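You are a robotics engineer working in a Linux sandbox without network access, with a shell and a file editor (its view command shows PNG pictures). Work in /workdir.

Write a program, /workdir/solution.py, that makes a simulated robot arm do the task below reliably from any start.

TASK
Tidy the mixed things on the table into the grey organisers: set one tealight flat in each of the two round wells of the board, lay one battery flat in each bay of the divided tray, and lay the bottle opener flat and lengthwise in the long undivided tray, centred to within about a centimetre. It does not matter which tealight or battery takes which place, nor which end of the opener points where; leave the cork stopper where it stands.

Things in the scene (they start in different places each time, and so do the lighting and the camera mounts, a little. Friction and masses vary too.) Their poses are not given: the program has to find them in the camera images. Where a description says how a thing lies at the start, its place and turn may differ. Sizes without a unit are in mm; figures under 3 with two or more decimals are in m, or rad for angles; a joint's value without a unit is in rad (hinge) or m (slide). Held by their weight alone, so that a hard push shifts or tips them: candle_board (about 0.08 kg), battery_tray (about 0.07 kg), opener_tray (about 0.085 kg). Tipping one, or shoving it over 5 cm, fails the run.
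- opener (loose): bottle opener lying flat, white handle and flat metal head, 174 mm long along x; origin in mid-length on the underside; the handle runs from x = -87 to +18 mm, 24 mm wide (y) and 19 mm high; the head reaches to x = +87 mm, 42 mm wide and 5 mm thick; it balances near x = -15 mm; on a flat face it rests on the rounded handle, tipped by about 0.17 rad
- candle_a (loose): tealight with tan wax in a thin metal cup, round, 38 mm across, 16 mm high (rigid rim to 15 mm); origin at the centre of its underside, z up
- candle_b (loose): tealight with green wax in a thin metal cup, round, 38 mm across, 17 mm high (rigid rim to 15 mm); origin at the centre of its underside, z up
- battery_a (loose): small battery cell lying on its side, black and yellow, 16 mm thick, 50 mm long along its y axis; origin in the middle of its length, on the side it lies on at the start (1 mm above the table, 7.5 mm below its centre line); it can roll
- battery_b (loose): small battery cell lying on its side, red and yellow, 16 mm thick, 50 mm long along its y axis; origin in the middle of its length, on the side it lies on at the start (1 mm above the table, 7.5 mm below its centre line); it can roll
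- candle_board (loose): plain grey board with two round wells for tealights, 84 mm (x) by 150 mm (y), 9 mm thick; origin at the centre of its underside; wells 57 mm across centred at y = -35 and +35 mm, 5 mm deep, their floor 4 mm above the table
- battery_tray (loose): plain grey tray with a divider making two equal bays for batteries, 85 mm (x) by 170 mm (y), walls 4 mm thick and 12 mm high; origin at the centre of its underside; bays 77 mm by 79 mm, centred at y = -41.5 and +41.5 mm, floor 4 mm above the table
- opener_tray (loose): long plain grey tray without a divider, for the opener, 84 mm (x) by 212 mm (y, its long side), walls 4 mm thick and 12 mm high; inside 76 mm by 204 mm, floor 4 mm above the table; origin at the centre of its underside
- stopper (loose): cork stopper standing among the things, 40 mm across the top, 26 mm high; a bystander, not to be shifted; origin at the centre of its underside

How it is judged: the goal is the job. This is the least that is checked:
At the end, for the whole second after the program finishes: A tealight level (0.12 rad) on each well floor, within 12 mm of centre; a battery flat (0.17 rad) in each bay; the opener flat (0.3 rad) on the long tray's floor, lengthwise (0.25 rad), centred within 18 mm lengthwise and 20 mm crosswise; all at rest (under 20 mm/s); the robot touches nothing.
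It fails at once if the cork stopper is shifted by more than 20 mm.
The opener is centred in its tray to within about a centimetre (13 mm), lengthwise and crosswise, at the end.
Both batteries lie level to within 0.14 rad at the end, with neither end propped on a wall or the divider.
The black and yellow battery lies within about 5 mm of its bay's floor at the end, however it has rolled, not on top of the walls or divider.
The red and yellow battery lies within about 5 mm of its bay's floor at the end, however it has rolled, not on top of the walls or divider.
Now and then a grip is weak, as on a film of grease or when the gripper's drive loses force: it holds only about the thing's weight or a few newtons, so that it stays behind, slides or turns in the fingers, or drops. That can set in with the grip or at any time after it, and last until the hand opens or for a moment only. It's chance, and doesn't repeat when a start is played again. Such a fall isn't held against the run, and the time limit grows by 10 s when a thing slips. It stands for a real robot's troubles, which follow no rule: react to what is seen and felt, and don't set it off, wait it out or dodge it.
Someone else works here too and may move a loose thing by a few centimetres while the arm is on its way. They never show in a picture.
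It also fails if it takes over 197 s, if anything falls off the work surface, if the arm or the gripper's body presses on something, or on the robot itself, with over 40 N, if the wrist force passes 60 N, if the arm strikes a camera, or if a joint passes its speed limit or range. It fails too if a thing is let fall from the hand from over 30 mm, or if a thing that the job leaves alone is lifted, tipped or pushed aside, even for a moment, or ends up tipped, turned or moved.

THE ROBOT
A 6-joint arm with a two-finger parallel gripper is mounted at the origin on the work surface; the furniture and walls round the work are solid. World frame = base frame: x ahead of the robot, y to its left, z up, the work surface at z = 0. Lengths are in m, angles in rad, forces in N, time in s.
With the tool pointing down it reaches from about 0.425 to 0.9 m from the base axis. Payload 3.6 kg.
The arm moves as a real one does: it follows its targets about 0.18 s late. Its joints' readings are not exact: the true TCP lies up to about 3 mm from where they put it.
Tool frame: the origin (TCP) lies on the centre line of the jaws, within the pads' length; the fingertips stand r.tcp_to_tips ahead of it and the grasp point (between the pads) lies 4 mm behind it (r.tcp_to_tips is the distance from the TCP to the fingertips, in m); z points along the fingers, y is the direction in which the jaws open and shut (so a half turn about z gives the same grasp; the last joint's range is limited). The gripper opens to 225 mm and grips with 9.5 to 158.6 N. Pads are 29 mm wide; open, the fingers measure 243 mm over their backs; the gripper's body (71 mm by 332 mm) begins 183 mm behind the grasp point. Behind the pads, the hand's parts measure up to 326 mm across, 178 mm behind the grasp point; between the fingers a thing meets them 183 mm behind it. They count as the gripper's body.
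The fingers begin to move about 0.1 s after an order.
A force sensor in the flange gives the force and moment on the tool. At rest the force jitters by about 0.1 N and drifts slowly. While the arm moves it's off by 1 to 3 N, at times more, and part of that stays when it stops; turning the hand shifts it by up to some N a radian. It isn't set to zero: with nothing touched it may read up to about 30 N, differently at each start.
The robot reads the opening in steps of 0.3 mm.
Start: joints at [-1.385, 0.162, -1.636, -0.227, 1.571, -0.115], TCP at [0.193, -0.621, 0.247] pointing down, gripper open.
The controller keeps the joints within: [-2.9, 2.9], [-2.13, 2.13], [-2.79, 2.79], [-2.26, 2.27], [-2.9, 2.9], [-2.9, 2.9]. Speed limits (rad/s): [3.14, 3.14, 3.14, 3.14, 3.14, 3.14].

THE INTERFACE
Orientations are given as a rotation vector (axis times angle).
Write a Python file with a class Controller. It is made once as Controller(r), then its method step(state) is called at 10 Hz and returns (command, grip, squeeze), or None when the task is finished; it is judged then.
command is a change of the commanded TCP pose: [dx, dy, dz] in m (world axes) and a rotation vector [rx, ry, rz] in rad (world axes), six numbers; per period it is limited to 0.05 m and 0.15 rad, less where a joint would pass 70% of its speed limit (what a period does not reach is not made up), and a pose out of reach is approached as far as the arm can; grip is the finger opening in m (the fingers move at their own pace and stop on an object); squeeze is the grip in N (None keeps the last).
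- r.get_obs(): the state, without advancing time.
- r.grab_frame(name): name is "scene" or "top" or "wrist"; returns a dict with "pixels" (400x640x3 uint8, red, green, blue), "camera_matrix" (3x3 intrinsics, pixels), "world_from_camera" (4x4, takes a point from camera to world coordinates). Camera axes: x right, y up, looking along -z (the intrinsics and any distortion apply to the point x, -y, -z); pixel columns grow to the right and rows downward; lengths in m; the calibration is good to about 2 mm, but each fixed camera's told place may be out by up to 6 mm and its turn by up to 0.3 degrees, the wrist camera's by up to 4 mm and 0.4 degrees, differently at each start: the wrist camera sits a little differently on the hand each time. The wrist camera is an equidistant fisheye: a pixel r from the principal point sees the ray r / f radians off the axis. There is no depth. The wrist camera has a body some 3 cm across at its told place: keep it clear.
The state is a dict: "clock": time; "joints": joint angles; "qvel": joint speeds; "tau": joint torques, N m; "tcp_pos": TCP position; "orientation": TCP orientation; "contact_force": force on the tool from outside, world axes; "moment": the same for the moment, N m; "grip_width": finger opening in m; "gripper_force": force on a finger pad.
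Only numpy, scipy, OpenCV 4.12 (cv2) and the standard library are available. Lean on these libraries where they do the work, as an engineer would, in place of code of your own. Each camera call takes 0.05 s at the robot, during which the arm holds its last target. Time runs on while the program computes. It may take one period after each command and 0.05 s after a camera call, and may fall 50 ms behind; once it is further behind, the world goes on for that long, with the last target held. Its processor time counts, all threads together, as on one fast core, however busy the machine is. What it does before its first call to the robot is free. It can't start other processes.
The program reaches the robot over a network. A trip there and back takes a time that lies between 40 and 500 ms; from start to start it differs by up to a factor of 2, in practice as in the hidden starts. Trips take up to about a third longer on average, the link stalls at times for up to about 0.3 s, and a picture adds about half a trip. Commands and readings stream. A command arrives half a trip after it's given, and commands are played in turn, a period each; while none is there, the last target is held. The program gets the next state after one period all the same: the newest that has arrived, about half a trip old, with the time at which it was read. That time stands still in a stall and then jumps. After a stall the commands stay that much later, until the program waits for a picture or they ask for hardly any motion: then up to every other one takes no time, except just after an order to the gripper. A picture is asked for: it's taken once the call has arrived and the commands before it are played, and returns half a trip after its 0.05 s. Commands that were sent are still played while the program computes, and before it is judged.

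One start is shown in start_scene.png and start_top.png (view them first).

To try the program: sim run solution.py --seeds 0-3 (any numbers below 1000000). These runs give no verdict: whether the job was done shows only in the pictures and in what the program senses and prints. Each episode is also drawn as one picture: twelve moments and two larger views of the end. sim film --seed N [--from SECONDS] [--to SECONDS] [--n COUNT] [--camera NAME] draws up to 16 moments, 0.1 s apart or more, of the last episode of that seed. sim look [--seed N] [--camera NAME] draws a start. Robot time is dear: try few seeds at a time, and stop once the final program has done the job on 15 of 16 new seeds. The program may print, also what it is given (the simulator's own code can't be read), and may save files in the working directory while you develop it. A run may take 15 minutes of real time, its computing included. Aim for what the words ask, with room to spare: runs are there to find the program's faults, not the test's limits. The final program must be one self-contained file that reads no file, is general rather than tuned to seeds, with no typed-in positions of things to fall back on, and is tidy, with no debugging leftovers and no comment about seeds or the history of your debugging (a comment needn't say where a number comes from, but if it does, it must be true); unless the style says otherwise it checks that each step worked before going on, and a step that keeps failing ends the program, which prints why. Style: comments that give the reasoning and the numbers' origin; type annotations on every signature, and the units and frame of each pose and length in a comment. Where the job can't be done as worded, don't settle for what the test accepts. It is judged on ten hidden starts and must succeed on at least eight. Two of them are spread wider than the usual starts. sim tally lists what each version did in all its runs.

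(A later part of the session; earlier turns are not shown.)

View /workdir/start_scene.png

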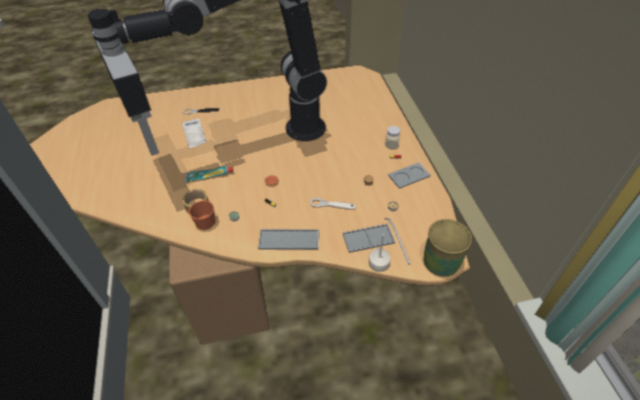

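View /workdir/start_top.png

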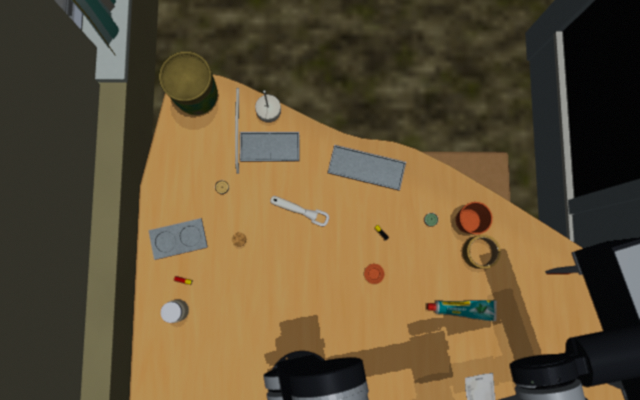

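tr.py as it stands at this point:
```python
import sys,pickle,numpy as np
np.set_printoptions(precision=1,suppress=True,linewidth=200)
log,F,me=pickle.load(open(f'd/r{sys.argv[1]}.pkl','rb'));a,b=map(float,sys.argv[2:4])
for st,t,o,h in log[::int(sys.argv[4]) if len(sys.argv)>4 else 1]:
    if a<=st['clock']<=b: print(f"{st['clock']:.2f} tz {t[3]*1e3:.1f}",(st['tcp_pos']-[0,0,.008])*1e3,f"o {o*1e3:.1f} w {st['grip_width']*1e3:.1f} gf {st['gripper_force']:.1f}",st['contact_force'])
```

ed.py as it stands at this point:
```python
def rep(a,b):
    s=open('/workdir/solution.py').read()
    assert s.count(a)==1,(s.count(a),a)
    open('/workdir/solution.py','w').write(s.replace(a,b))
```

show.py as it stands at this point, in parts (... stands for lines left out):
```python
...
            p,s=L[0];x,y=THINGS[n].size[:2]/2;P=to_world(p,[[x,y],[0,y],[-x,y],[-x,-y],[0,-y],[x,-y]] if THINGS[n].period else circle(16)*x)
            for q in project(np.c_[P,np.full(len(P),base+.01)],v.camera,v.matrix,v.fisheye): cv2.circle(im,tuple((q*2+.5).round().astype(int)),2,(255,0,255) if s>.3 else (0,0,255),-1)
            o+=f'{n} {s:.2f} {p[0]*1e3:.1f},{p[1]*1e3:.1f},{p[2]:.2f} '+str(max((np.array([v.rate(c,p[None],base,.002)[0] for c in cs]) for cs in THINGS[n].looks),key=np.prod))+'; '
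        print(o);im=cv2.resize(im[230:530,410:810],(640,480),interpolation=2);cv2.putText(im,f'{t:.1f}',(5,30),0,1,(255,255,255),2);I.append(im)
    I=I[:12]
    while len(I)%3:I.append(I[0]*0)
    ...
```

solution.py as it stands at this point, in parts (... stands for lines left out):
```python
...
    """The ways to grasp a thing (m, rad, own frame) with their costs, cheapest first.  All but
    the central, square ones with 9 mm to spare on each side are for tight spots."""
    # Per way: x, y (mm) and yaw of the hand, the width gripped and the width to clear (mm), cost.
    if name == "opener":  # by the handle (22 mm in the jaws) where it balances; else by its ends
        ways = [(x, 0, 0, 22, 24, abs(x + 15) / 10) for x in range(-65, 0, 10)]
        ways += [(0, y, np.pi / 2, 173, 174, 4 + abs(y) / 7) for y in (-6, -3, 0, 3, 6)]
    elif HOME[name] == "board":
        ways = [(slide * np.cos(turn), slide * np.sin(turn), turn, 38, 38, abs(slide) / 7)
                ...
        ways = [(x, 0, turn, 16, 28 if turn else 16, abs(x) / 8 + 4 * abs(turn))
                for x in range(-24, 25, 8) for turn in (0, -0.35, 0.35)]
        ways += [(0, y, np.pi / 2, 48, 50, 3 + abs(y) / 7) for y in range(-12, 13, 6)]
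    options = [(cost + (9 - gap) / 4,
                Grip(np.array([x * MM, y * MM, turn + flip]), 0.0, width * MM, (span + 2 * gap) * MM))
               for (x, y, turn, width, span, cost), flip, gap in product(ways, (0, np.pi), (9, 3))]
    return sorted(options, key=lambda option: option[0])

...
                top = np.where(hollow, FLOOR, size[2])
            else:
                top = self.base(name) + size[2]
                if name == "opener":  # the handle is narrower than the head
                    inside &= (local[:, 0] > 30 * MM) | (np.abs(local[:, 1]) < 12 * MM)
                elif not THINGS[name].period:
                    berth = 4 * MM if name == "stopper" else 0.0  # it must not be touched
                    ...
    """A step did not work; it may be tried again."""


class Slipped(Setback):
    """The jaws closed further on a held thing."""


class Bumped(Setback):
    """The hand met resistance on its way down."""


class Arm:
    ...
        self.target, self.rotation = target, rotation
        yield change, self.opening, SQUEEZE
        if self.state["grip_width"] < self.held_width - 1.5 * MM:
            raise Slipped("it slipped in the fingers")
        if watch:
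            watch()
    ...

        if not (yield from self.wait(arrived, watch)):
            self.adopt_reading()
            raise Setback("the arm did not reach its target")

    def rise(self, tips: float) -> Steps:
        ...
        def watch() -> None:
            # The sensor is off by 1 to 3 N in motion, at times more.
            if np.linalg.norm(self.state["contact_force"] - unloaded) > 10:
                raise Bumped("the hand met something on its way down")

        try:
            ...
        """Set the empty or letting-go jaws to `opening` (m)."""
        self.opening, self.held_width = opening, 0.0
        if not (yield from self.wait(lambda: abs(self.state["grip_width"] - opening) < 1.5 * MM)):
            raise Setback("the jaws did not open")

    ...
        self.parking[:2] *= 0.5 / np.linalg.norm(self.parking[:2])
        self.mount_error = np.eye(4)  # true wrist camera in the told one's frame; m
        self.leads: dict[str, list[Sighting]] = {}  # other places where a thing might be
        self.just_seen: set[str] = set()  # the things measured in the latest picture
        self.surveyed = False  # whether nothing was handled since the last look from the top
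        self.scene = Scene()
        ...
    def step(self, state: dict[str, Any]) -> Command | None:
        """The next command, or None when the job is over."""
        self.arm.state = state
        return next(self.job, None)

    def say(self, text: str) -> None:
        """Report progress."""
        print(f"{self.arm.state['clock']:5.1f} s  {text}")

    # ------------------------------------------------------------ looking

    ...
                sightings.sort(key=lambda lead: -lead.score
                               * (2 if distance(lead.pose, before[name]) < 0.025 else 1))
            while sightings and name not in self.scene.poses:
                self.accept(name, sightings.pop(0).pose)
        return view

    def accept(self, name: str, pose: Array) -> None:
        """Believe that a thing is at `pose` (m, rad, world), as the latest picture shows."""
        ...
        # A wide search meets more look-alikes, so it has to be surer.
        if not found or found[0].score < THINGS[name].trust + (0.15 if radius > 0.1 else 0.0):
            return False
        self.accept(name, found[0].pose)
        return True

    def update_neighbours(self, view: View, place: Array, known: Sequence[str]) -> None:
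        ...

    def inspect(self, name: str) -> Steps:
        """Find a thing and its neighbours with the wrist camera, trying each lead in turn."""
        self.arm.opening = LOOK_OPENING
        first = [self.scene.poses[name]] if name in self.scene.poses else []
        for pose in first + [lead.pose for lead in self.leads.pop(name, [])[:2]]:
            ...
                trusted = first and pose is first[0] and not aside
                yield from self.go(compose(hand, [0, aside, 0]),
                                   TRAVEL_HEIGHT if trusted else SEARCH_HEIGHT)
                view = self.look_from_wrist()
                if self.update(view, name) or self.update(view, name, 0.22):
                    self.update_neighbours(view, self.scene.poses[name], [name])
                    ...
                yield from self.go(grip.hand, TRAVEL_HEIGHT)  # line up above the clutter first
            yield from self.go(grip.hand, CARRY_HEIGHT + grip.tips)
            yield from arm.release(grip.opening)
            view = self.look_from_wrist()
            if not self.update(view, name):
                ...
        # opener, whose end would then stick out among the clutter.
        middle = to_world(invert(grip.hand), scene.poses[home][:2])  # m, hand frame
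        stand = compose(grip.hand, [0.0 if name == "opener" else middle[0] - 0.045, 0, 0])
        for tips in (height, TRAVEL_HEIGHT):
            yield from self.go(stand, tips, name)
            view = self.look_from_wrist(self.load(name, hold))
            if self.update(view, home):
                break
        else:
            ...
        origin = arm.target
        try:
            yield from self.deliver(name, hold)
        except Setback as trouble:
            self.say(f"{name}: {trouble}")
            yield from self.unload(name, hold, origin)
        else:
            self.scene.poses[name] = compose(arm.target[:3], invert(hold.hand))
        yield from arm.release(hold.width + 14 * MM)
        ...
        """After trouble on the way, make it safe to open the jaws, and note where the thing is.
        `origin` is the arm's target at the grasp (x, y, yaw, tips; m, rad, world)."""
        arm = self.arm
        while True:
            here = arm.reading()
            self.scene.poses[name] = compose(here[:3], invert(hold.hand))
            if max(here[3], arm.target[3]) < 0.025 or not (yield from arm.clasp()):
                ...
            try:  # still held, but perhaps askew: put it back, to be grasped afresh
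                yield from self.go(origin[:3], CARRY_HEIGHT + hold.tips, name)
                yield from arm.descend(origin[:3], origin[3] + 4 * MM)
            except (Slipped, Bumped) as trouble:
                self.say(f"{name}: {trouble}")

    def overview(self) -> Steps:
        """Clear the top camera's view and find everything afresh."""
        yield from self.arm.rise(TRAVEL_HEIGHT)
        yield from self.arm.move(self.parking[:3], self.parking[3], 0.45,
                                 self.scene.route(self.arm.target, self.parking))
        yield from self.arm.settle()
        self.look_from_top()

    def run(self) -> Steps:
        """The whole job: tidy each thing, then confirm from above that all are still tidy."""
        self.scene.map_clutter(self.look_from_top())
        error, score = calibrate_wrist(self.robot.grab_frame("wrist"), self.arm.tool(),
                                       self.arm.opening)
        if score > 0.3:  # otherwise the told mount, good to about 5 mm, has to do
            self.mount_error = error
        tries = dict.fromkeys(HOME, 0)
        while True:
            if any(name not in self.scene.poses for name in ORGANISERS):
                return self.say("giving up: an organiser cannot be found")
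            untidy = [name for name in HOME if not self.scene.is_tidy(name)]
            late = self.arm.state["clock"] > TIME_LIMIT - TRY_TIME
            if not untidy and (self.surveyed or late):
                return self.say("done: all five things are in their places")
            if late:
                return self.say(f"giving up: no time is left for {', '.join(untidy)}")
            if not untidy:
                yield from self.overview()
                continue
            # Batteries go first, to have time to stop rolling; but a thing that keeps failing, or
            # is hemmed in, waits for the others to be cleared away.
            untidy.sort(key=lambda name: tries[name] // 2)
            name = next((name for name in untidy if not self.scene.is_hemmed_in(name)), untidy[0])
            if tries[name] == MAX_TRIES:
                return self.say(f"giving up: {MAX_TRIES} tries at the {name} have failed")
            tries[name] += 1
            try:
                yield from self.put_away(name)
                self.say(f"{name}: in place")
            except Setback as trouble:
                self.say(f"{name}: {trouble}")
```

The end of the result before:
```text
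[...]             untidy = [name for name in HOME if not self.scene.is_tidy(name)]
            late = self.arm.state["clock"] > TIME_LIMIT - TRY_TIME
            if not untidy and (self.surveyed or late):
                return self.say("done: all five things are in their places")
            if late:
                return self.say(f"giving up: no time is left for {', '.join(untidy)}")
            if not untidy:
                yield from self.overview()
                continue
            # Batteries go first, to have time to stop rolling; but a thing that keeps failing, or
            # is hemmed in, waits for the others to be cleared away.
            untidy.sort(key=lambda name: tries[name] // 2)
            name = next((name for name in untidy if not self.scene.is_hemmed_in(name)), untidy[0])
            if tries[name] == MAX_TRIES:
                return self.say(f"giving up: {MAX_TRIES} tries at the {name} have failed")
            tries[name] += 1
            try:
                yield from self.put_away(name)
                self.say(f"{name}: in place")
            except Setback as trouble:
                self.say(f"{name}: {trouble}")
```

```bash
cd /workdir; sed -i 's/im=cv2.resize(im\[230:530,410:810\],(640,480),interpolation=2)/im=im[120:600,290:930].copy()/' show.py; python3 show.py 31424@80-90 31424@152-162 94706@25.5 94706@121-123 | cut -c1-400;  python3 tr.py 31424 90 92.6 2
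```

View /workdir/m.png

```text
79.6 opener 0.88 422.2,124.5,1.73 [0.99 0.96 0.98 0.96 0.98 1.   1.  ]; divided tray 0.56 558.1,98.0,1.39 [1.   0.86 0.77 0.83]; long tray 0.64 406.8,170.5,1.59 [1.   0.86 0.74]; 
84.3 opener 0.77 419.0,124.3,1.70 [1.   0.98 0.89 0.93 0.98 0.95 1.  ]; divided tray 0.54 556.2,99.0,1.38 [1.   0.9  0.86 0.7 ]; long tray 0.56 405.5,170.3,1.61 [0.93 0.84 0.7 ]; 
87.2 opener 0.92 418.9,124.5,1.69 [1.   0.98 0.98 0.98 0.98 1.   1.  ]; 
152.4 opener 0.20 404.9,187.7,1.76 [0.93 0.92 0.92 0.4  0.84 0.77 1.  ]; opener 0.20 404.8,187.6,1.76 [0.93 0.92 0.92 0.4  0.84 0.77 1.  ]; 
157.1 opener 0.07 373.4,168.2,1.65 [0.91 0.45 0.91 0.47 0.81 0.88 0.6 ]; opener 0.11 526.8,168.1,3.01 [0.92 0.81 0.74 0.47 0.76 0.72 0.78]; 
162.0 board 0.76 592.9,-242.6,1.41 [1.   0.89 0.9  0.81]; divided tray 0.74 558.4,101.2,1.37 [1.   0.88 0.83 0.82]; long tray 0.88 406.9,190.1,1.61 [1.   0.89 0.9 ]; black battery 0.92 553.2,60.0,6.06 [1.   1.   0.85 1.  ]; red battery 0.93 569.2,143.8,2.98 [1.   0.99 0.87 1.  ]; opener 0.94 409.0,190.5,1.73 [1.   0.98 0.98 0.98 0.96 1.   1.  ]; green tealight 0.91 587.3,-278.1,0.00 [1.   0.84 1. 
24.9 opener 0.79 629.9,129.5,1.38 [1.   0.97 0.98 0.86 0.98 1.   1.  ]; long tray 0.79 627.6,128.1,1.59 [1.   0.88 0.9 ]; 
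120.2 opener 0.83 630.5,126.8,1.38 [1.   0.97 0.98 0.92 0.95 1.   1.  ]; 
90.16 tz 8.0 [419.  124.2   8.6] o 0.0 w 189.2 gf 0.0 [ 6.2 16.  -3.8]
90.34 tz 8.0 [418.9 124.2   8.5] o 0.0 w 166.2 gf 0.0 [ 6.1 16.7 -3.6]
90.54 tz 8.0 [418.9 124.2   8.5] o 0.0 w 139.3 gf 0.1 [ 6.4 16.1 -3.7]
90.73 tz 8.0 [418.9 124.2   8.5] o 0.0 w 113.6 gf 0.9 [ 6.8 15.8 -3.3]
90.92 tz 8.0 [419.4 124.2   8.8] o 0.0 w 105.5 gf 14.3 [ 6.4 13.6  4.5]
91.16 tz 8.0 [419.4 124.2   8.9] o 192.0 w 105.5 gf 14.3 [ 6.4 13.7  4.4]
91.35 tz 8.0 [419.4 124.2   8.9] o 192.0 w 105.5 gf 14.3 [ 6.2 13.8  4.4]
91.53 tz 8.0 [419.4 124.3   8.9] o 192.0 w 104.4 gf 7.3 [ 6.4 15.1  5.4]
91.67 tz 8.0 [419.4 124.3   8.9] o 192.0 w 110.0 gf 2.5 [ 6.6 14.4  1.4]
91.93 tz 8.0 [419.4 124.2   8.9] o 192.0 w 143.5 gf 2.4 [ 6.7 14.2  1. ]
92.08 tz 8.0 [419.4 124.2   8.9] o 192.0 w 163.7 gf 2.4 [ 6.6 14.2  0.9]
92.36 tz 8.0 [419.4 124.2   8.8] o 192.0 w 191.4 gf 2.3 [ 6.6 14.6  0.9]
92.54 tz 17.6 [419.4 124.2   8.9] o 56.0 w 192.0 gf 2.3 [ 6.5 14.3  0.9]
```

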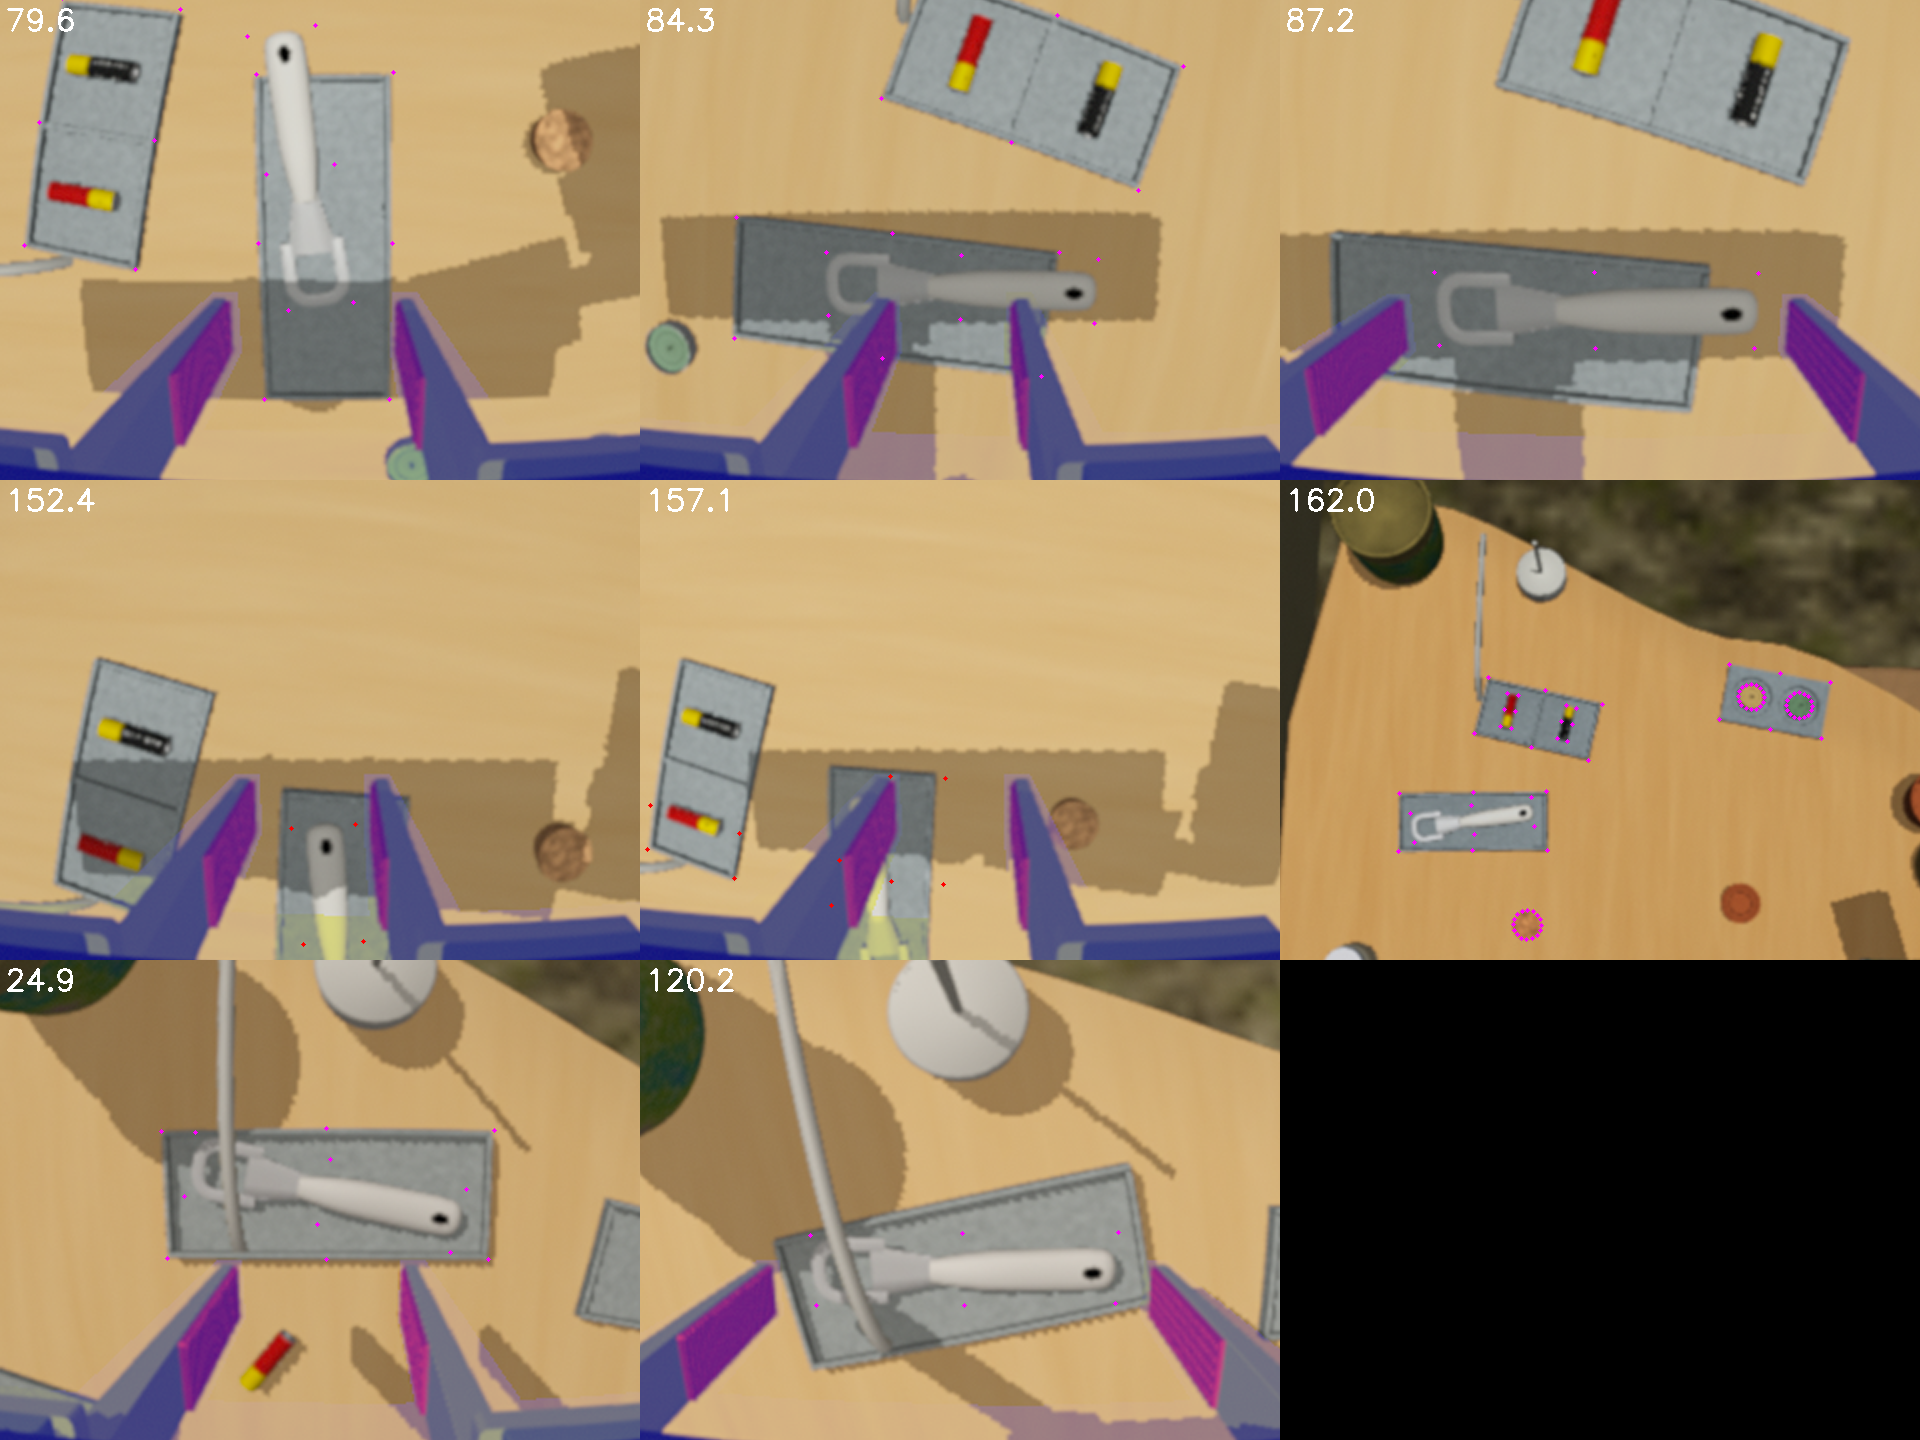

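```bash
cd /workdir; python3 - <<'E'
from ed import rep
def between(a,b):
    s=open('solution.py').read();i=s.index(a);return s[i:s.index(b,i)]
rep("173, 174, 4 + abs","173, 174, 9 + abs")
rep('''    if name == "opener":  # by the handle (22 mm in the jaws) where it balances; else by its ends
''','''    if name == "opener":
        # By the handle (22 mm in the jaws) where it balances; as a last resort by its round ends.
''')
rep('''    options = [(cost + (9 - gap) / 4,
                Grip(np.array([x * MM, y * MM, turn + flip]), 0.0, width * MM, (span + 2 * gap) * MM))
''','''    options = [(cost + (9 - gap) / 4, Grip(np.array([x * MM, y * MM, turn + flip]), 0.0,
                                           width * MM, (span + 2 * gap) * MM))
''')
rep(between("        self.arm.opening = LOOK_OPENING","                view = self.look_from_wrist()"),'''        yield from self.arm.rise(TRAVEL_HEIGHT)
        self.arm.opening = LOOK_OPENING
        # Each place to try: a pose and the fingertips' height over it (m, rad, world).
        places = [(self.scene.poses[name], TRAVEL_HEIGHT)] if name in self.scene.poses else []
        places += [(lead.pose, SEARCH_HEIGHT) for lead in self.leads.pop(name, [])[:2]]
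        for pose, height in places:
            self.scene.poses[name] = pose
            over = self.scene.plan_pick(name, self.arm.target[2]).hand
            aside = compose(over, [-0.07, -0.06, 0])  # m, hand frame: to see past what hides it
            for hand, tips in ((over, height), (aside, SEARCH_HEIGHT)):
                yield from self.go(hand, tips)
''')
rep('''        self.accept(name, found[0].pose)
        return True''','''        shift = (found[0].pose - self.scene.poses[name]) * [1, 1, 0]
        if name in self.rough and np.linalg.norm(shift) < 12 * MM:
            # Too small for someone's doing: it is the top camera's error, and the others share it.
            for other in self.rough:
                self.scene.poses[other] = self.scene.poses[other] + shift
        self.rough.discard(name)
        self.accept(name, found[0].pose)
        return True''')
rep('''sightings.pop(0).pose)
''','''sightings.pop(0).pose)
        self.rough = set(self.scene.poses)
''')
rep('''        self.just_seen: set''','''        self.rough: set[str] = set()  # the things last measured by the top camera
        self.just_seen: set''')
rep('''        for tips in (height, TRAVEL_HEIGHT):
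''','''        for tips, radius in ((height, 0.07), (TRAVEL_HEIGHT, 0.15)):  # m; if need be, look wider
''')
rep("if self.update(view, home):","if self.update(view, home, radius):")
rep('''            if not untidy:
                yield from self.overview()
                continue
''','''            if not untidy:
                yield from self.overview()
                continue
''')
rep('''        return next(self.job, None)
''','''        try:
            return next(self.job, None)
        except Stuck as trouble:
            self.say(f"giving up: {trouble}")
            return None
''')
rep('''class Slipped(Setback):
    """The jaws closed further on a held thing."""


class Bumped(Setback):
    """The hand met resistance on its way down."""
''','''class Stuck(Exception):
    """The job cannot go on."""
''')
rep("raise Slipped(","raise Setback(");rep("raise Bumped(","raise Setback(")
rep("except Stuck as","except (Stuck, Setback) as")
rep('''            except (Slipped, Bumped) as trouble:
                self.say(f"{name}: {trouble}")
''','''            except Setback as trouble:
                self.say(f"{name}: {trouble}")
        raise Stuck(f"the {name} cannot be set down")
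''')
rep('''        while True:
            here''','''        for _ in range(MAX_TRIES):
            here''')
rep('return self.say("giving up: an organiser cannot be found")','raise Stuck("an organiser cannot be found")')
rep('return self.say(f"giving up: no time','raise Stuck(f"no time');rep('return self.say(f"giving up: {MAX','raise Stuck(f"{MAX')
rep('''                return self.say("done: all five things are in their places")
''','''                self.say("done: all five things are in their places")
                return
''')
rep("if not untidy and (self.surveyed or late):","if not untidy and (self.surveyed or late):  # if late, the wrist's checks must do")
E
awk 'length>100{print FILENAME": "FNR}' solution.py; sed -n '1,/^# -* motion/p' solution.py | sed -n '70,520p'; sim run solution.py --seeds 100-103
```

```text

class Cue(NamedTuple):
    """One piece of visual evidence for a thing, scored from 0 to 1."""
    kind: str  # "area": channel is high; "edge": higher inside; "line": lower than both sides
    channel: str  # key of View.channels
    points: Array  # (n, 2), m, own frame
    normals: Array  # (n, 2), outward unit vectors, own frame
    heights: tuple[float, float]  # m above the underside: where facing the camera, elsewhere
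    contrast: float  # channel difference that counts as clear; negative if lower inside
    floor: float  # the score left if the cue is wholly missing


Outline = tuple[Array, Array]  # points (mm, own frame) and their outward unit normals


def area(channel: str, points: Array, height: float, floor: float = 0.02) -> Cue:
    """A patch of colour; `points` and `height` in mm, own frame."""
    return Cue("area", channel, points * MM, 0 * points, (height * MM, height * MM), 1.0, floor)


def contour(kind: str, channel: str, parts: Sequence[Outline], heights: tuple[float, float],
            contrast: float, floor: float = 0.02) -> Cue:
    """An edge or a dark line along `parts`; `heights` in mm, own frame."""
    points, normals = (np.vstack(column) for column in zip(*parts))
    return Cue(kind, channel, points * MM, normals, (heights[0] * MM, heights[1] * MM),
               contrast, floor)


def ring(radius: float, x: float = 0.0, count: int = 20) -> Outline:
    """A circle round (x, 0); mm, own frame."""
    return circle(count) * radius + [x, 0], circle(count)


def flanks(x0: float, x1: float, half_width: float, count: int,
           sides: Sequence[int] = (-1, 1)) -> Outline:
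    """The lines y = side * half_width from x0 to x1; mm, own frame."""
    points = grid(np.linspace(x0, x1, count), np.multiply(sides, half_width))
    return points, np.sign(points) * [0, 1]


def crossbars(xs: Sequence[float], half_width: float, count: int) -> Outline:
    """Lines across the thing at each of `xs`; mm, own frame."""
    points = grid(xs, np.linspace(-half_width, half_width, count))
    return points, np.where(points < 0, -1.0, 1.0) * [1, 0]


class Thing(NamedTuple):
    """Shape and appearance of a loose thing."""
    size: Array  # length, width, height; m, own frame
    period: float  # rad, the turn that leaves its look unchanged; 0 if it is round
    looks: list[list[Cue]]  # alternative appearances, each with its cheapest cue first
    gate: str  # channel that is high round its centre, to skip hopeless places quickly
    trust: float = 0.3  # the least score at which a wrist-camera fit is believed


def organiser(length: float, width: float, height: float, marks: Sequence[Outline]) -> Thing:
    """A grey rectangle with dark `marks` (well rims, divider) inside; mm, own frame."""
    a, b = length / 2, width / 2
    # The ends count apart from the flanks, as only the length tells the three organisers apart.
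    cues = [area("grey", grid([12 - a, a - 12], [8 - b, b - 8]), 6),
            contour("edge", "cool", [flanks(6 - a, a - 6, b, 16)], (0, height), 0.2),
            contour("edge", "cool", [crossbars([-a, a], b - 5, 12)], (0, height), 0.2)]
    if marks:
        cues.append(contour("line", "light", marks, (8, 8), 0.04, floor=0.7))
    return Thing(np.array([length, width, height]) * MM, np.pi, [cues], "grey")


def battery(colour: str, trust: float) -> Thing:
    """A cell whose last 18 mm at +x are yellow (measured in wrist pictures)."""
    outline = [flanks(-21, 21, 8, 8), crossbars([-25, 25], 4, 4)]
    cues = [area("yellow", grid([12, 19], [-3, 3]), 12),
            area(colour, grid([-19, -12, -5, 2], [-3, 3]), 12),
            contour("edge", "blue", outline, (8, 9), -0.4),
            area("ground", grid([-20, -7, 7, 20], [-13, 13]), 4)]
    return Thing(np.array([50, 16, 16]) * MM, 2 * np.pi, [cues], "near_yellow", trust)


def tealight(looks: list[list[Cue]], gate: str, trust: float) -> Thing:
    """A tealight with the given appearances."""
    return Thing(np.array([38, 38, 16]) * MM, 0.0, looks, gate, trust)


WAX = circle(8) * 11  # mm, own frame: between wick and rim
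# Sizes are the task's; the opener's outline was traced from a rectified wrist picture.
# The handle's two flanks count apart, or the rim of a tray would pass for it.
OPENER_CUES = [
    contour("edge", "white", [flanks(-60, -15, 11, 2)], (10, 11), 0.03, floor=0.6),
    contour("edge", "white", [flanks(-78, -8, 10.7, 9, sides=[-1])], (10, 11), 0.05),
    contour("edge", "white", [flanks(-78, -8, 10.7, 9, sides=[1])], (10, 11), 0.05),
    contour("edge", "white", [flanks(47, 72, 20, 4), flanks(33, 38, 12, 2), flanks(8, 20, 8.7, 2)],
            (8, 10), 0.05, floor=0.2),
    contour("edge", "white", [crossbars([-86, 86], 5, 4)], (8, 10), 0.06, floor=0.2),
    area("grey", np.vstack([grid([-58, -35, -10, 35], [-3, 3]), grid([60], [-16, 16])]), 12),
    area("black", grid([-74, -70], [0]), 14, floor=0.6)]  # the hole to hang it by
THINGS = {
    "board": organiser(150, 84, 9, [ring(28.5, -35), ring(28.5, 35)]),
    "divided tray": organiser(170, 85, 12, [crossbars([0], 33, 10)]),
    "long tray": organiser(212, 84, 12, []),
    "black battery": battery("black", 0.5),  # higher, as any yellow beside a shadow resembles it
    "red battery": battery("red", 0.3),
    "opener": Thing(np.array([174, 42, 19]) * MM, 2 * np.pi, [OPENER_CUES], "grey"),
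    "green tealight": tealight(
        [[area("green", WAX, 15), contour("edge", "warm", [ring(18.5)], (8, 15), -0.07),
          area("ground", circle(12) * 26, 4)]],
        "near_green", 0.45),
    # Tan wax has the table's colour, so there only the cup's dark grey rim shows; on an
    # organiser it is the wax that stands out.
    "tan tealight": tealight(
        [[contour("line", "light", [ring(18.3, count=9)], (13, 15), 0.06, floor=0.3),
          area("tan", WAX, 15),
          contour("line", "light", [ring(18.3, count=24)], (13, 15), 0.05),
          contour("edge", "warm", [ring(20)], (13, 15), -0.02, floor=0.6)],
         [area("grey", circle(8) * 23, 6), area("tan", circle(8) * 14, 15),
          area("grey", circle(16) * 30, 8), area("tan", WAX / 2, 15),
          contour("edge", "cool", [ring(17)], (15, 15), -0.2)]],
        "near_mottled", 0.25),
    "stopper": Thing(np.array([40, 40, 26]) * MM, 0.0,
                     [[area("mottled", WAX, 26), area("cork", WAX, 26),
                       contour("edge", "light", [ring(20)], (20, 26), -0.1, floor=0.1),
                       contour("edge", "warm", [ring(20)], (20, 26), 0.05, floor=0.1)]],
                     "cork"),
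}
HOME = {"black battery": "divided tray", "red battery": "divided tray", "opener": "long tray",
        "green tealight": "board", "tan tealight": "board"}
ORGANISERS = ("board", "divided tray", "long tray")


# ---------------------------------------------------------------- vision

CELL = 4 * MM  # spacing of the places that are searched
# The map (m, world) spans what the top camera sees of the arm's reach, ahead of its base.
MAP_X, MAP_Y = np.arange(0.08, 0.86, CELL), np.arange(-0.62, 0.62, CELL)


def ramp(value: Array, zero: float, one: float) -> Array:
    """A soft threshold: 0 at `zero`, 1 at `one`."""
    return np.clip((value - zero) / (one - zero), 0, 1)


def colour_channels(pixels: Array) -> dict[str, Array]:
    """Per-pixel evidence.  Logarithms and ratios keep it much the same in light and in shadow;
    the ramps lie between the values the things and the wood showed in practice pictures."""
    r, g, b = cv2.split(np.log(pixels.astype(np.float32) + 6))  # +6 damps noise in the dark
    warm, cool = r - g, b - (r + g) / 2
    wood = ramp(cool, -0.2, -0.32) * ramp(cool, -1.5, -1.2)
    grey = ramp(cool, -0.36, -0.2) * ramp(np.abs(warm), 0.4, 0.25)
    yellow = ramp(g - b, 0.7, 1.1) * ramp(warm, 0.45, 0.3)
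    green = ramp(g - np.maximum(r, b), 0.01, 0.07) * ramp(warm, -0.7, -0.5) * ramp(cool, -0.6, -0.4)
    mottled = ramp(cv2.blur(np.abs(g - cv2.blur(g, (7, 7))), (3, 3)), 0.008, 0.025)
    near = np.ones((13, 13), np.uint8)
    crevice = cv2.morphologyEx(r, cv2.MORPH_BLACKHAT, np.ones((19, 19), np.uint8))
    red = ramp(warm, 0.5, 0.85)
    return {"light": r, "blue": b, "white": np.minimum(r, b), "warm": warm, "cool": cool,
            "grey": grey, "ground": np.minimum(wood + grey, 1) * ramp(warm, -0.3, -0.15),
            "yellow": yellow, "near_yellow": cv2.dilate(yellow, near, iterations=2),
            "green": green, "near_green": cv2.dilate(green, near),
            "red": red,
            # Glare turns the black cell brown, but it stays darker than all round it.
            "black": np.maximum(ramp(r, 4.4, 3.9), ramp(crevice, 0.15, 0.4)) * (1 - red),
            "wood": wood * ramp(warm, 0.65, 0.5),
            "tan": wood * ramp(warm, 0.4, 0.25) * ramp(warm, -0.1, -0.02),
            "cork": wood * ramp(warm, 0.7, 0.55) * ramp(warm, 0.1, 0.25),
            "mottled": mottled, "near_mottled": cv2.dilate(mottled, near, iterations=2),
            "crevice": crevice}


def project(points: Array, camera: Array, matrix: Array, fisheye: bool) -> Array:
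    """Pixels (column, row) of points (..., 3; m) in the frame of the 4x4 pose `camera`."""
    local = (points - camera[:3, 3]) @ camera[:3, :3]
    if fisheye:
        radius = np.hypot(local[..., 0], local[..., 1]) + 1e-9
        scale = np.arctan2(radius, -local[..., 2]) / radius
    else:
        scale = -1 / local[..., 2]
    return matrix[:2, 2] + local[..., :2] * scale[..., None] * [matrix[0, 0], -matrix[1, 1]]


def sample(image: Array, pixels: Array) -> Array:
    """Bilinear values at pixels (..., 2); NaN outside the picture."""
    return ndimage.map_coordinates(image, [pixels[..., 1], pixels[..., 0]], order=1, cval=np.nan)


class Sighting(NamedTuple):
    """A thing as found in one picture."""
    pose: Array  # m, rad, world
    score: float  # 0 to 1


class View:
    """One calibrated picture, in which things are found by fitting their cues."""

    # A point that cannot be seen scores between a match and a mismatch, and counts for little.
    HIDDEN_SCORE, HIDDEN_WEIGHT = 0.25, 0.3
    REACH = 3 * MM  # how far to each side of a contour it is probed: a top-camera pixel

    def __init__(self, frame: dict[str, Any], camera: Array, fisheye: bool) -> None:
        """`camera` is the 4x4 world pose (m) of the camera."""
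        self.camera, self.matrix, self.fisheye = camera, frame["camera_matrix"], fisheye
        self.channels = colour_channels(frame["pixels"])

    def hide(self, solids: Sequence[Array]) -> None:
        """Blank out what lies behind convex solids, each given by corners (n, 3; m, world)."""
        mask = np.zeros(self.channels["light"].shape, np.uint8)
        for corners in solids:
            pixels = project(corners, self.camera, self.matrix, self.fisheye)
            cv2.fillConvexPoly(mask, cv2.convexHull(pixels.round().astype(np.int32)), 1)
        for channel in self.channels.values():
            channel[mask > 0] = np.nan

    def read(self, channel: str, points: Array, z: Any) -> Array:
        """A channel's values at points (..., 2) and heights `z` (m, world)."""
        heights = np.broadcast_to(z, points.shape[:-1])[..., None]
        pixels = project(np.concatenate([points, heights], -1),
                         self.camera, self.matrix, self.fisheye)
        return sample(self.channels[channel], pixels)

    def rate(self, cue: Cue, poses: Array, base: float, reach: float) -> Array:
        """A cue's score for each of `poses` (n, 3; world), the underside at height `base` (m),
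        with contours probed `reach` (m) to each side."""
        points = to_world(poses[:, None], cue.points)
        if cue.kind == "area":
            values = self.read(cue.channel, points, base + cue.heights[0])
        else:
            normals = to_world(poses[:, None] * [0, 0, 1], cue.normals)
            # A side that faces the camera is outlined by its foot, any other by its top.
            facing = np.sum(normals * (self.camera[:2, 3] - points), -1) > 0
            z = base + np.where(facing, *cue.heights)
            inner = self.read(cue.channel, points - reach * normals, z)
            outer = self.read(cue.channel, points + reach * normals, z)
            if cue.kind == "edge":
                step = (inner - outer) / cue.contrast
            else:
                # Weighting the darker side keeps a plain edge from passing for a line.
                sides = 0.75 * np.minimum(inner, outer) + 0.25 * np.maximum(inner, outer)
                step = (sides - self.read(cue.channel, points, z)) / cue.contrast
            values = step / np.hypot(step, 1)  # saturates, so no single strong edge can win
        hidden = np.isnan(values)
        mean = np.average(np.where(hidden, self.HIDDEN_SCORE, values), 1,
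                          np.where(hidden, self.HIDDEN_WEIGHT, 1.0))
        return cue.floor + (1 - cue.floor) * np.maximum(mean, 0)

    def refine(self, thing: Thing, cues: list[Cue], pose: Array, base: float) -> Sighting:
        """Climb from `pose` (world) to the best fit nearby, the underside at `base` (m)."""
        # One unit moves the thing, or turns its ends, by 1 mm.
        units = np.diag([MM, MM, 2 * MM / thing.size[0]])[:3 if thing.period else 2]
        simplex = np.vstack([np.zeros(len(units)), 1.5 * np.eye(len(units))])

        def loss(shift: Array, reach: float) -> float:
            trial = (pose + shift @ units)[None]
            return -float(np.prod([self.rate(cue, trial, base, reach) for cue in cues]))

        # A wrist pixel spans little over 1 mm, so its contours are probed more closely.
        best = optimize.minimize(loss, simplex[0], (2 * MM if self.fisheye else self.REACH,),
                                 "Nelder-Mead", options={"initial_simplex": simplex,
                                                         "xatol": 0.2, "fatol": 0.01})
        return Sighting(pose + best.x @ units, -best.fun)

    def find(self, name: str, places: Array, base: float = 0.0, count: int = 1) -> list[Sighting]:
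        """Up to `count` separate fits per look, best first, with the thing centred near one of
        `places` (n, 2; m, world) and its underside at height `base` (m)."""
        thing = THINGS[name]
        places = places[~(self.read(thing.gate, places, base + thing.size[2] / 2) < 0.3)]
        if not thing.period:  # with no turns to try there is time for the finer grid a rim needs
            places = (places[:, None] + grid([-MM, MM], [-MM, MM])).reshape(-1, 2)
        turn = min(0.2, 9 * MM / thing.size[0])  # rad: the ends move 4.5 mm a step at most
        yaws = np.arange(0, thing.period or turn, turn)
        found = []
        for cues in thing.looks:
            poses = np.c_[np.repeat(places, len(yaws), 0), np.tile(yaws, len(places))]
            scores = np.ones(len(poses))
            for cue in cues:  # each cue thins out the candidates for the dearer ones after it
                scores = scores * self.rate(cue, poses, base, self.REACH)
                keep = np.argsort(-scores)[:max(1000, len(poses) // 8)]
                keep = keep[scores[keep] >= 0.2 * scores.max(initial=0)]
                poses, scores = poses[keep], scores[keep]
            for _ in range(count):
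                if len(poses):
                    found.append(self.refine(thing, cues, poses[0], base))
                    poses = poses[np.hypot(*(poses - poses[0])[:, :2].T) > thing.size[1]]
        return sorted(found, key=lambda sighting: -sighting.score)


def calibrate_wrist(frame: dict[str, Any], tool: Array, opening: float) -> tuple[Array, float]:
    """Correct the wrist camera's told mount by fitting the outlines of the two red pads.

    `tool` is the 4x4 world pose of the TCP and `opening` the jaws' (m) when the picture was
    taken.  Returns the true camera's 4x4 pose in the told one's frame, and the fit's score.
    """
    told = np.linalg.inv(tool) @ frame["world_from_camera"]
    pixels = frame["pixels"].astype(np.float32)
    redness = cv2.GaussianBlur(pixels[..., 0] - 1.6 * pixels[..., 1], None, 0.7)
    # The red part of a pad (m, tool frame), fitted to pictures from ten different mounts.
    x, face, back, tip, root = 13.2 * MM, opening / 2, opening / 2 + 2.3 * MM, 3.7 * MM, -97 * MM
    pad = np.array([[[x, face, tip], [-x, face, tip]], [[-x, face, tip], [-x, face, root]],
                    [[-x, back, root], [x, back, root]], [[x, back, root], [x, back, tip]]])
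    ends = np.stack([pad, pad * [1, -1, 1]])  # finger, edge, end, xyz
    along = np.linspace(0.15, 0.85, 12)[:, None]
    points = ends[:, :, :1] * (1 - along) + ends[:, :, 1:] * along

    def correction(error: Array) -> Array:
        """4x4 pose for a shift in mm and a turn in tenths of a degree, camera frame."""
        pose = np.eye(4)
        pose[:3, :3] = Rotation.from_rotvec(error[3:] / 10, degrees=True).as_matrix()
        pose[:3, 3] = error[:3] * MM
        return pose

    def loss(error: Array, reach: float) -> float:
        edges = project(points, told @ correction(error), frame["camera_matrix"], True)
        normals = (edges[:, :, -1:] - edges[:, :, :1])[..., ::-1] * [1, -1]
        outward = np.sum(normals * (edges - edges.mean((1, 2), keepdims=True)), -1, keepdims=True)
        offset = reach * np.sign(outward) * normals / np.linalg.norm(normals, axis=-1)[..., None]
        step = sample(redness, edges - offset) - sample(redness, edges + offset)
        # The stated bounds are 4 of these units each; a weak prior settles what the pads do not.
        return float(4e-4 * error @ error - np.mean(step / np.hypot(step, 80)))

    error = np.zeros(6)
    for reach in (4.0, 1.2):  # pixels: wide enough to catch the edges, then precise
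        best = optimize.minimize(loss, error, (reach,), "BFGS", options={"eps": 0.02, "gtol": 2e-4})
        error = best.x
    return correction(error), -best.fun


def table_places(top: View) -> Array:
    """The map's points (n, 2; m, world) that lie on the table top."""
    places = grid(MAP_X, MAP_Y)
    light = top.read("light", places, 0.0)
    wood = (top.read("wood", places, 0.0) > 0.5) & (light > np.nanpercentile(light, 70) - 0.5)
    # Shadows and things make holes in the lit wood; the hull of its largest patch fills them.
    labels, _ = ndimage.label(ndimage.binary_opening(wood.reshape(len(MAP_Y), -1), iterations=2))
    largest = labels == 1 + np.argmax(np.bincount(labels.ravel())[1:])
    table = largest.astype(np.uint8)
    cv2.fillConvexPoly(table, cv2.convexHull(cv2.findNonZero(table)), 1)
    return places[(table.ravel() > 0) & (np.hypot(*places.T) > 0.22)]  # clear of the arm's base


def survey(top: View) -> dict[str, list[Sighting]]:
    """Candidates for every thing in a picture from the top camera, best first."""
    places = table_places(top)
    found = {name: top.find(name, places, count=3) for name in THINGS}

    def merit(choice: tuple[Sighting, ...]) -> float:
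        apart = all(distance(choice[i - 1].pose, choice[i].pose) > 0.08 for i in range(3))
        return apart * float(np.prod([sighting.score for sighting in choice]))

    # The organisers resemble one another, so they are chosen together, a width apart at least.
    for name, sighting in zip(ORGANISERS, max(product(*(found[name] for name in ORGANISERS)),
                                              key=merit, default=())):
        found[name] = [sighting]
    return found


# ---------------------------------------------------------------- planning

# Where things belong (m, the organiser's own frame), from the task's description.
SLOTS = {"board": np.array([[-35, 0], [35, 0]]) * MM,
         "divided tray": np.array([[-41.5, 0], [41.5, 0]]) * MM,
         "long tray": np.zeros((1, 2))}
FLOOR = 4 * MM  # height of all three organisers' floors above the table
WELL_RADIUS = 28.5 * MM
HALF_BAY = {"divided tray": np.array([39.5, 38.5]) * MM, "long tray": np.array([102, 38]) * MM}
PAD_WIDTH = 29 * MM
FINGER_THICKNESS = 9 * MM  # half of 243 mm over the backs less 225 mm between the pads
# Pressed on the table the arm gave some 55 N per mm, too stiff to feel its way over a slow link.
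# So the fingertips keep clear of all that is under them by more than the arm's 3 mm error.
TIP_CLEARANCE = 4 * MM
# The last joint turns +-2.9 rad from about the hand's bearing; this leaves it a margin.
MAX_TWIST = 2.2


class Grip(NamedTuple):
    """Where and how the jaws shut on a thing, or let go of it."""
    hand: Array  # pose of the hand frame; m, rad, world
    tips: float  # height of the fingertips; m, world
    width: float  # m, the thing between the pads
    opening: float  # m, the jaws when they are off the thing


def finger_prints(inner: float, outer: float, margin: float) -> Array:
    """Points (m, hand frame) under both fingers as the jaws go from the opening `inner` to
    `outer`, and `margin` round them (all m); spaced closely enough to catch a 4 mm wall."""
    x = PAD_WIDTH / 2 + margin
    ys = np.linspace(inner / 2 - margin, outer / 2 + FINGER_THICKNESS + margin, 8)
    return grid(np.linspace(-x, x, 14), np.r_[ys, -ys])


@cache
def holds(name: str) -> list[tuple[float, Grip]]:
    """The ways to grasp a thing (m, rad, own frame) with their costs, cheapest first.  All but
    the central, square ones with 9 mm to spare on each side are for tight spots."""
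    # Per way: x, y (mm) and yaw of the hand, the width gripped and the width to clear (mm), cost.
    if name == "opener":
        # By the handle (22 mm in the jaws) where it balances; as a last resort by its round ends.
        ways = [(x, 0, 0, 22, 24, abs(x + 15) / 10) for x in range(-65, 0, 10)]
        ways += [(0, y, np.pi / 2, 173, 174, 9 + abs(y) / 7) for y in (-6, -3, 0, 3, 6)]
    elif HOME[name] == "board":
        ways = [(slide * np.cos(turn), slide * np.sin(turn), turn, 38, 38, abs(slide) / 7)
                for turn in np.arange(12) * np.pi / 12 for slide in (0, -10, 10)]
    else:  # across the cell, which squares itself up in the jaws; or else by its ends
        ways = [(x, 0, turn, 16, 28 if turn else 16, abs(x) / 8 + 4 * abs(turn))
                for x in range(-24, 25, 8) for turn in (0, -0.35, 0.35)]
        ways += [(0, y, np.pi / 2, 48, 50, 3 + abs(y) / 7) for y in range(-12, 13, 6)]
    options = [(cost + (9 - gap) / 4, Grip(np.array([x * MM, y * MM, turn + flip]), 0.0,
                                           width * MM, (span + 2 * gap) * MM))
               for (x, y, turn, width, span, cost), flip, gap in product(ways, (0, np.pi), (9, 3))]
    return sorted(options, key=lambda option: option[0])


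class Scene:
    """What is believed about the table, and the choice of grips and routes from it."""

    def __init__(self) -> None:
        self.poses: dict[str, Array] = {}  # m, rad, world
        self.misses: list[Array] = []  # hand poses at which a grasp failed; m, rad, world
        self.clutter_map = np.zeros((len(MAP_Y), len(MAP_X)))

    def map_clutter(self, top: View) -> None:
        """Mark the cups, jars and such, which have no model: all that is not a known thing and
        is either not wood-coloured or is narrow and dark, like the wall of the tape roll."""
        places = grid(MAP_X, MAP_Y)
        clutter = np.zeros(len(places), bool)
        for z in (0.0, 0.07):  # m: their heights are unknown, and a cup's rim overhangs its foot
            marks = (top.read("wood", places, z) < 0.5) | (top.read("crevice", places, z) > 0.4)
            behind = places + (places - top.camera[:2, 3]) * z / (top.camera[2, 3] - z)
            for name, pose in self.poses.items():  # 15 mm more takes in a thing's shadow
                reach = THINGS[name].size[:2] / 2 + 15 * MM
                marks &= np.any(np.abs(to_world(invert(pose), behind)) > reach, 1)
            clutter |= marks
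        self.clutter_map = ndimage.gaussian_filter(
            clutter.reshape(self.clutter_map.shape).astype(float), 15 * MM / CELL)

    def clutter(self, points: Array) -> float:
        """How near the worst of `points` (n, 2; m, world) is to clutter: 0.5 at its edge,
        nearly 0 from 30 mm away."""
        return float(np.nan_to_num(
            sample(self.clutter_map, (points - [MAP_X[0], MAP_Y[0]]) / CELL)).max())

    def height(self, points: Array, names: Sequence[str]) -> Array:
        """Height (m) of the things `names`, or else the table, at points (n, 2; m, world)."""
        heights = np.zeros(len(points))
        for name in names:
            if name not in self.poses or distance(self.poses[name], points[0]) > 0.3:
                continue
            local, size = to_world(invert(self.poses[name]), points), THINGS[name].size
            inside = np.all(np.abs(local) < size[:2] / 2, 1)
            if name in ORGANISERS:
                offsets = np.abs(local) - SLOTS[name][-1]
                hollow = (np.hypot(*offsets.T) < WELL_RADIUS if name == "board"
                          else np.all(np.abs(offsets) < HALF_BAY[name], 1))
                top = np.where(hollow, FLOOR, size[2])
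            else:
                top = self.base(name) + size[2]
seed 100: ran (99.84 s, 9.12 s of it while the program computed)
  peaks (forces smoothed over 0.04 s; joint_speed as a share of its limit): {'wrist_N': 3.57, 'joint_speed': 0.32}
  printed:
     25.8 s  black battery: in place
     42.9 s  red battery: in place
     60.7 s  opener: in place
     76.8 s  green tealight: in place
     92.7 s  tan tealight: in place
     95.3 s  done: all five things are in their places
seed 101: ran (113.78 s, 9.68 s of it while the program computed)
  peaks (forces smoothed over 0.04 s; joint_speed as a share of its limit): {'wrist_N': 4.3, 'joint_speed': 0.46}
  printed:
     25.9 s  black battery: in place
     47.7 s  red battery: in place
     66.0 s  opener: in place
     85.3 s  green tealight: in place
    105.6 s  tan tealight: in place
    108.6 s  done: all five things are in their places
seed 102: ran (121.91 s, 9.81 s of it while the program computed)
  peaks (forces smoothed over 0.04 s; joint_speed as a share of its limit): {'wrist_N': 4.68, 'joint_speed': 0.31}; upsets: ['candle_a was moved 26 mm at 7.6 s']
  printed:
     27.4 s  black battery: in place
     51.3 s  red battery: in place
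     72.2 s  opener: in place
     92.4 s  green tealight: in place
    112.9 s  tan tealight: in place
    116.8 s  done: all five things are in their places
seed 103: ran (114.11 s, 10.18 s of it while the program computed)
  peaks (forces smoothed over 0.04 s; joint_speed as a share of its limit): {'wrist_N': 3.14, 'joint_speed': 0.34}; upsets: ['candle_a was moved 18 mm at 29.5 s']
  printed:
     14.9 s  black battery: it slipped in the fingers
     18.4 s  black battery: it is not in its place yet
     37.8 s  black battery: in place
     55.1 s  red battery: in place
     71.6 s  opener: in place
     87.3 s  green tealight: in place
    106.5 s  tan tealight: in place
    109.1 s  done: all five things are in their places
seed 100 drawn, picture: /workdir/pics/film_39_100.png
seed 101 drawn, picture: /workdir/pics/film_39_101.png
seed 102 drawn, picture: /workdir/pics/film_39_102.png
seed 103 drawn, picture: /workdir/pics/film_39_103.png
4 run
```

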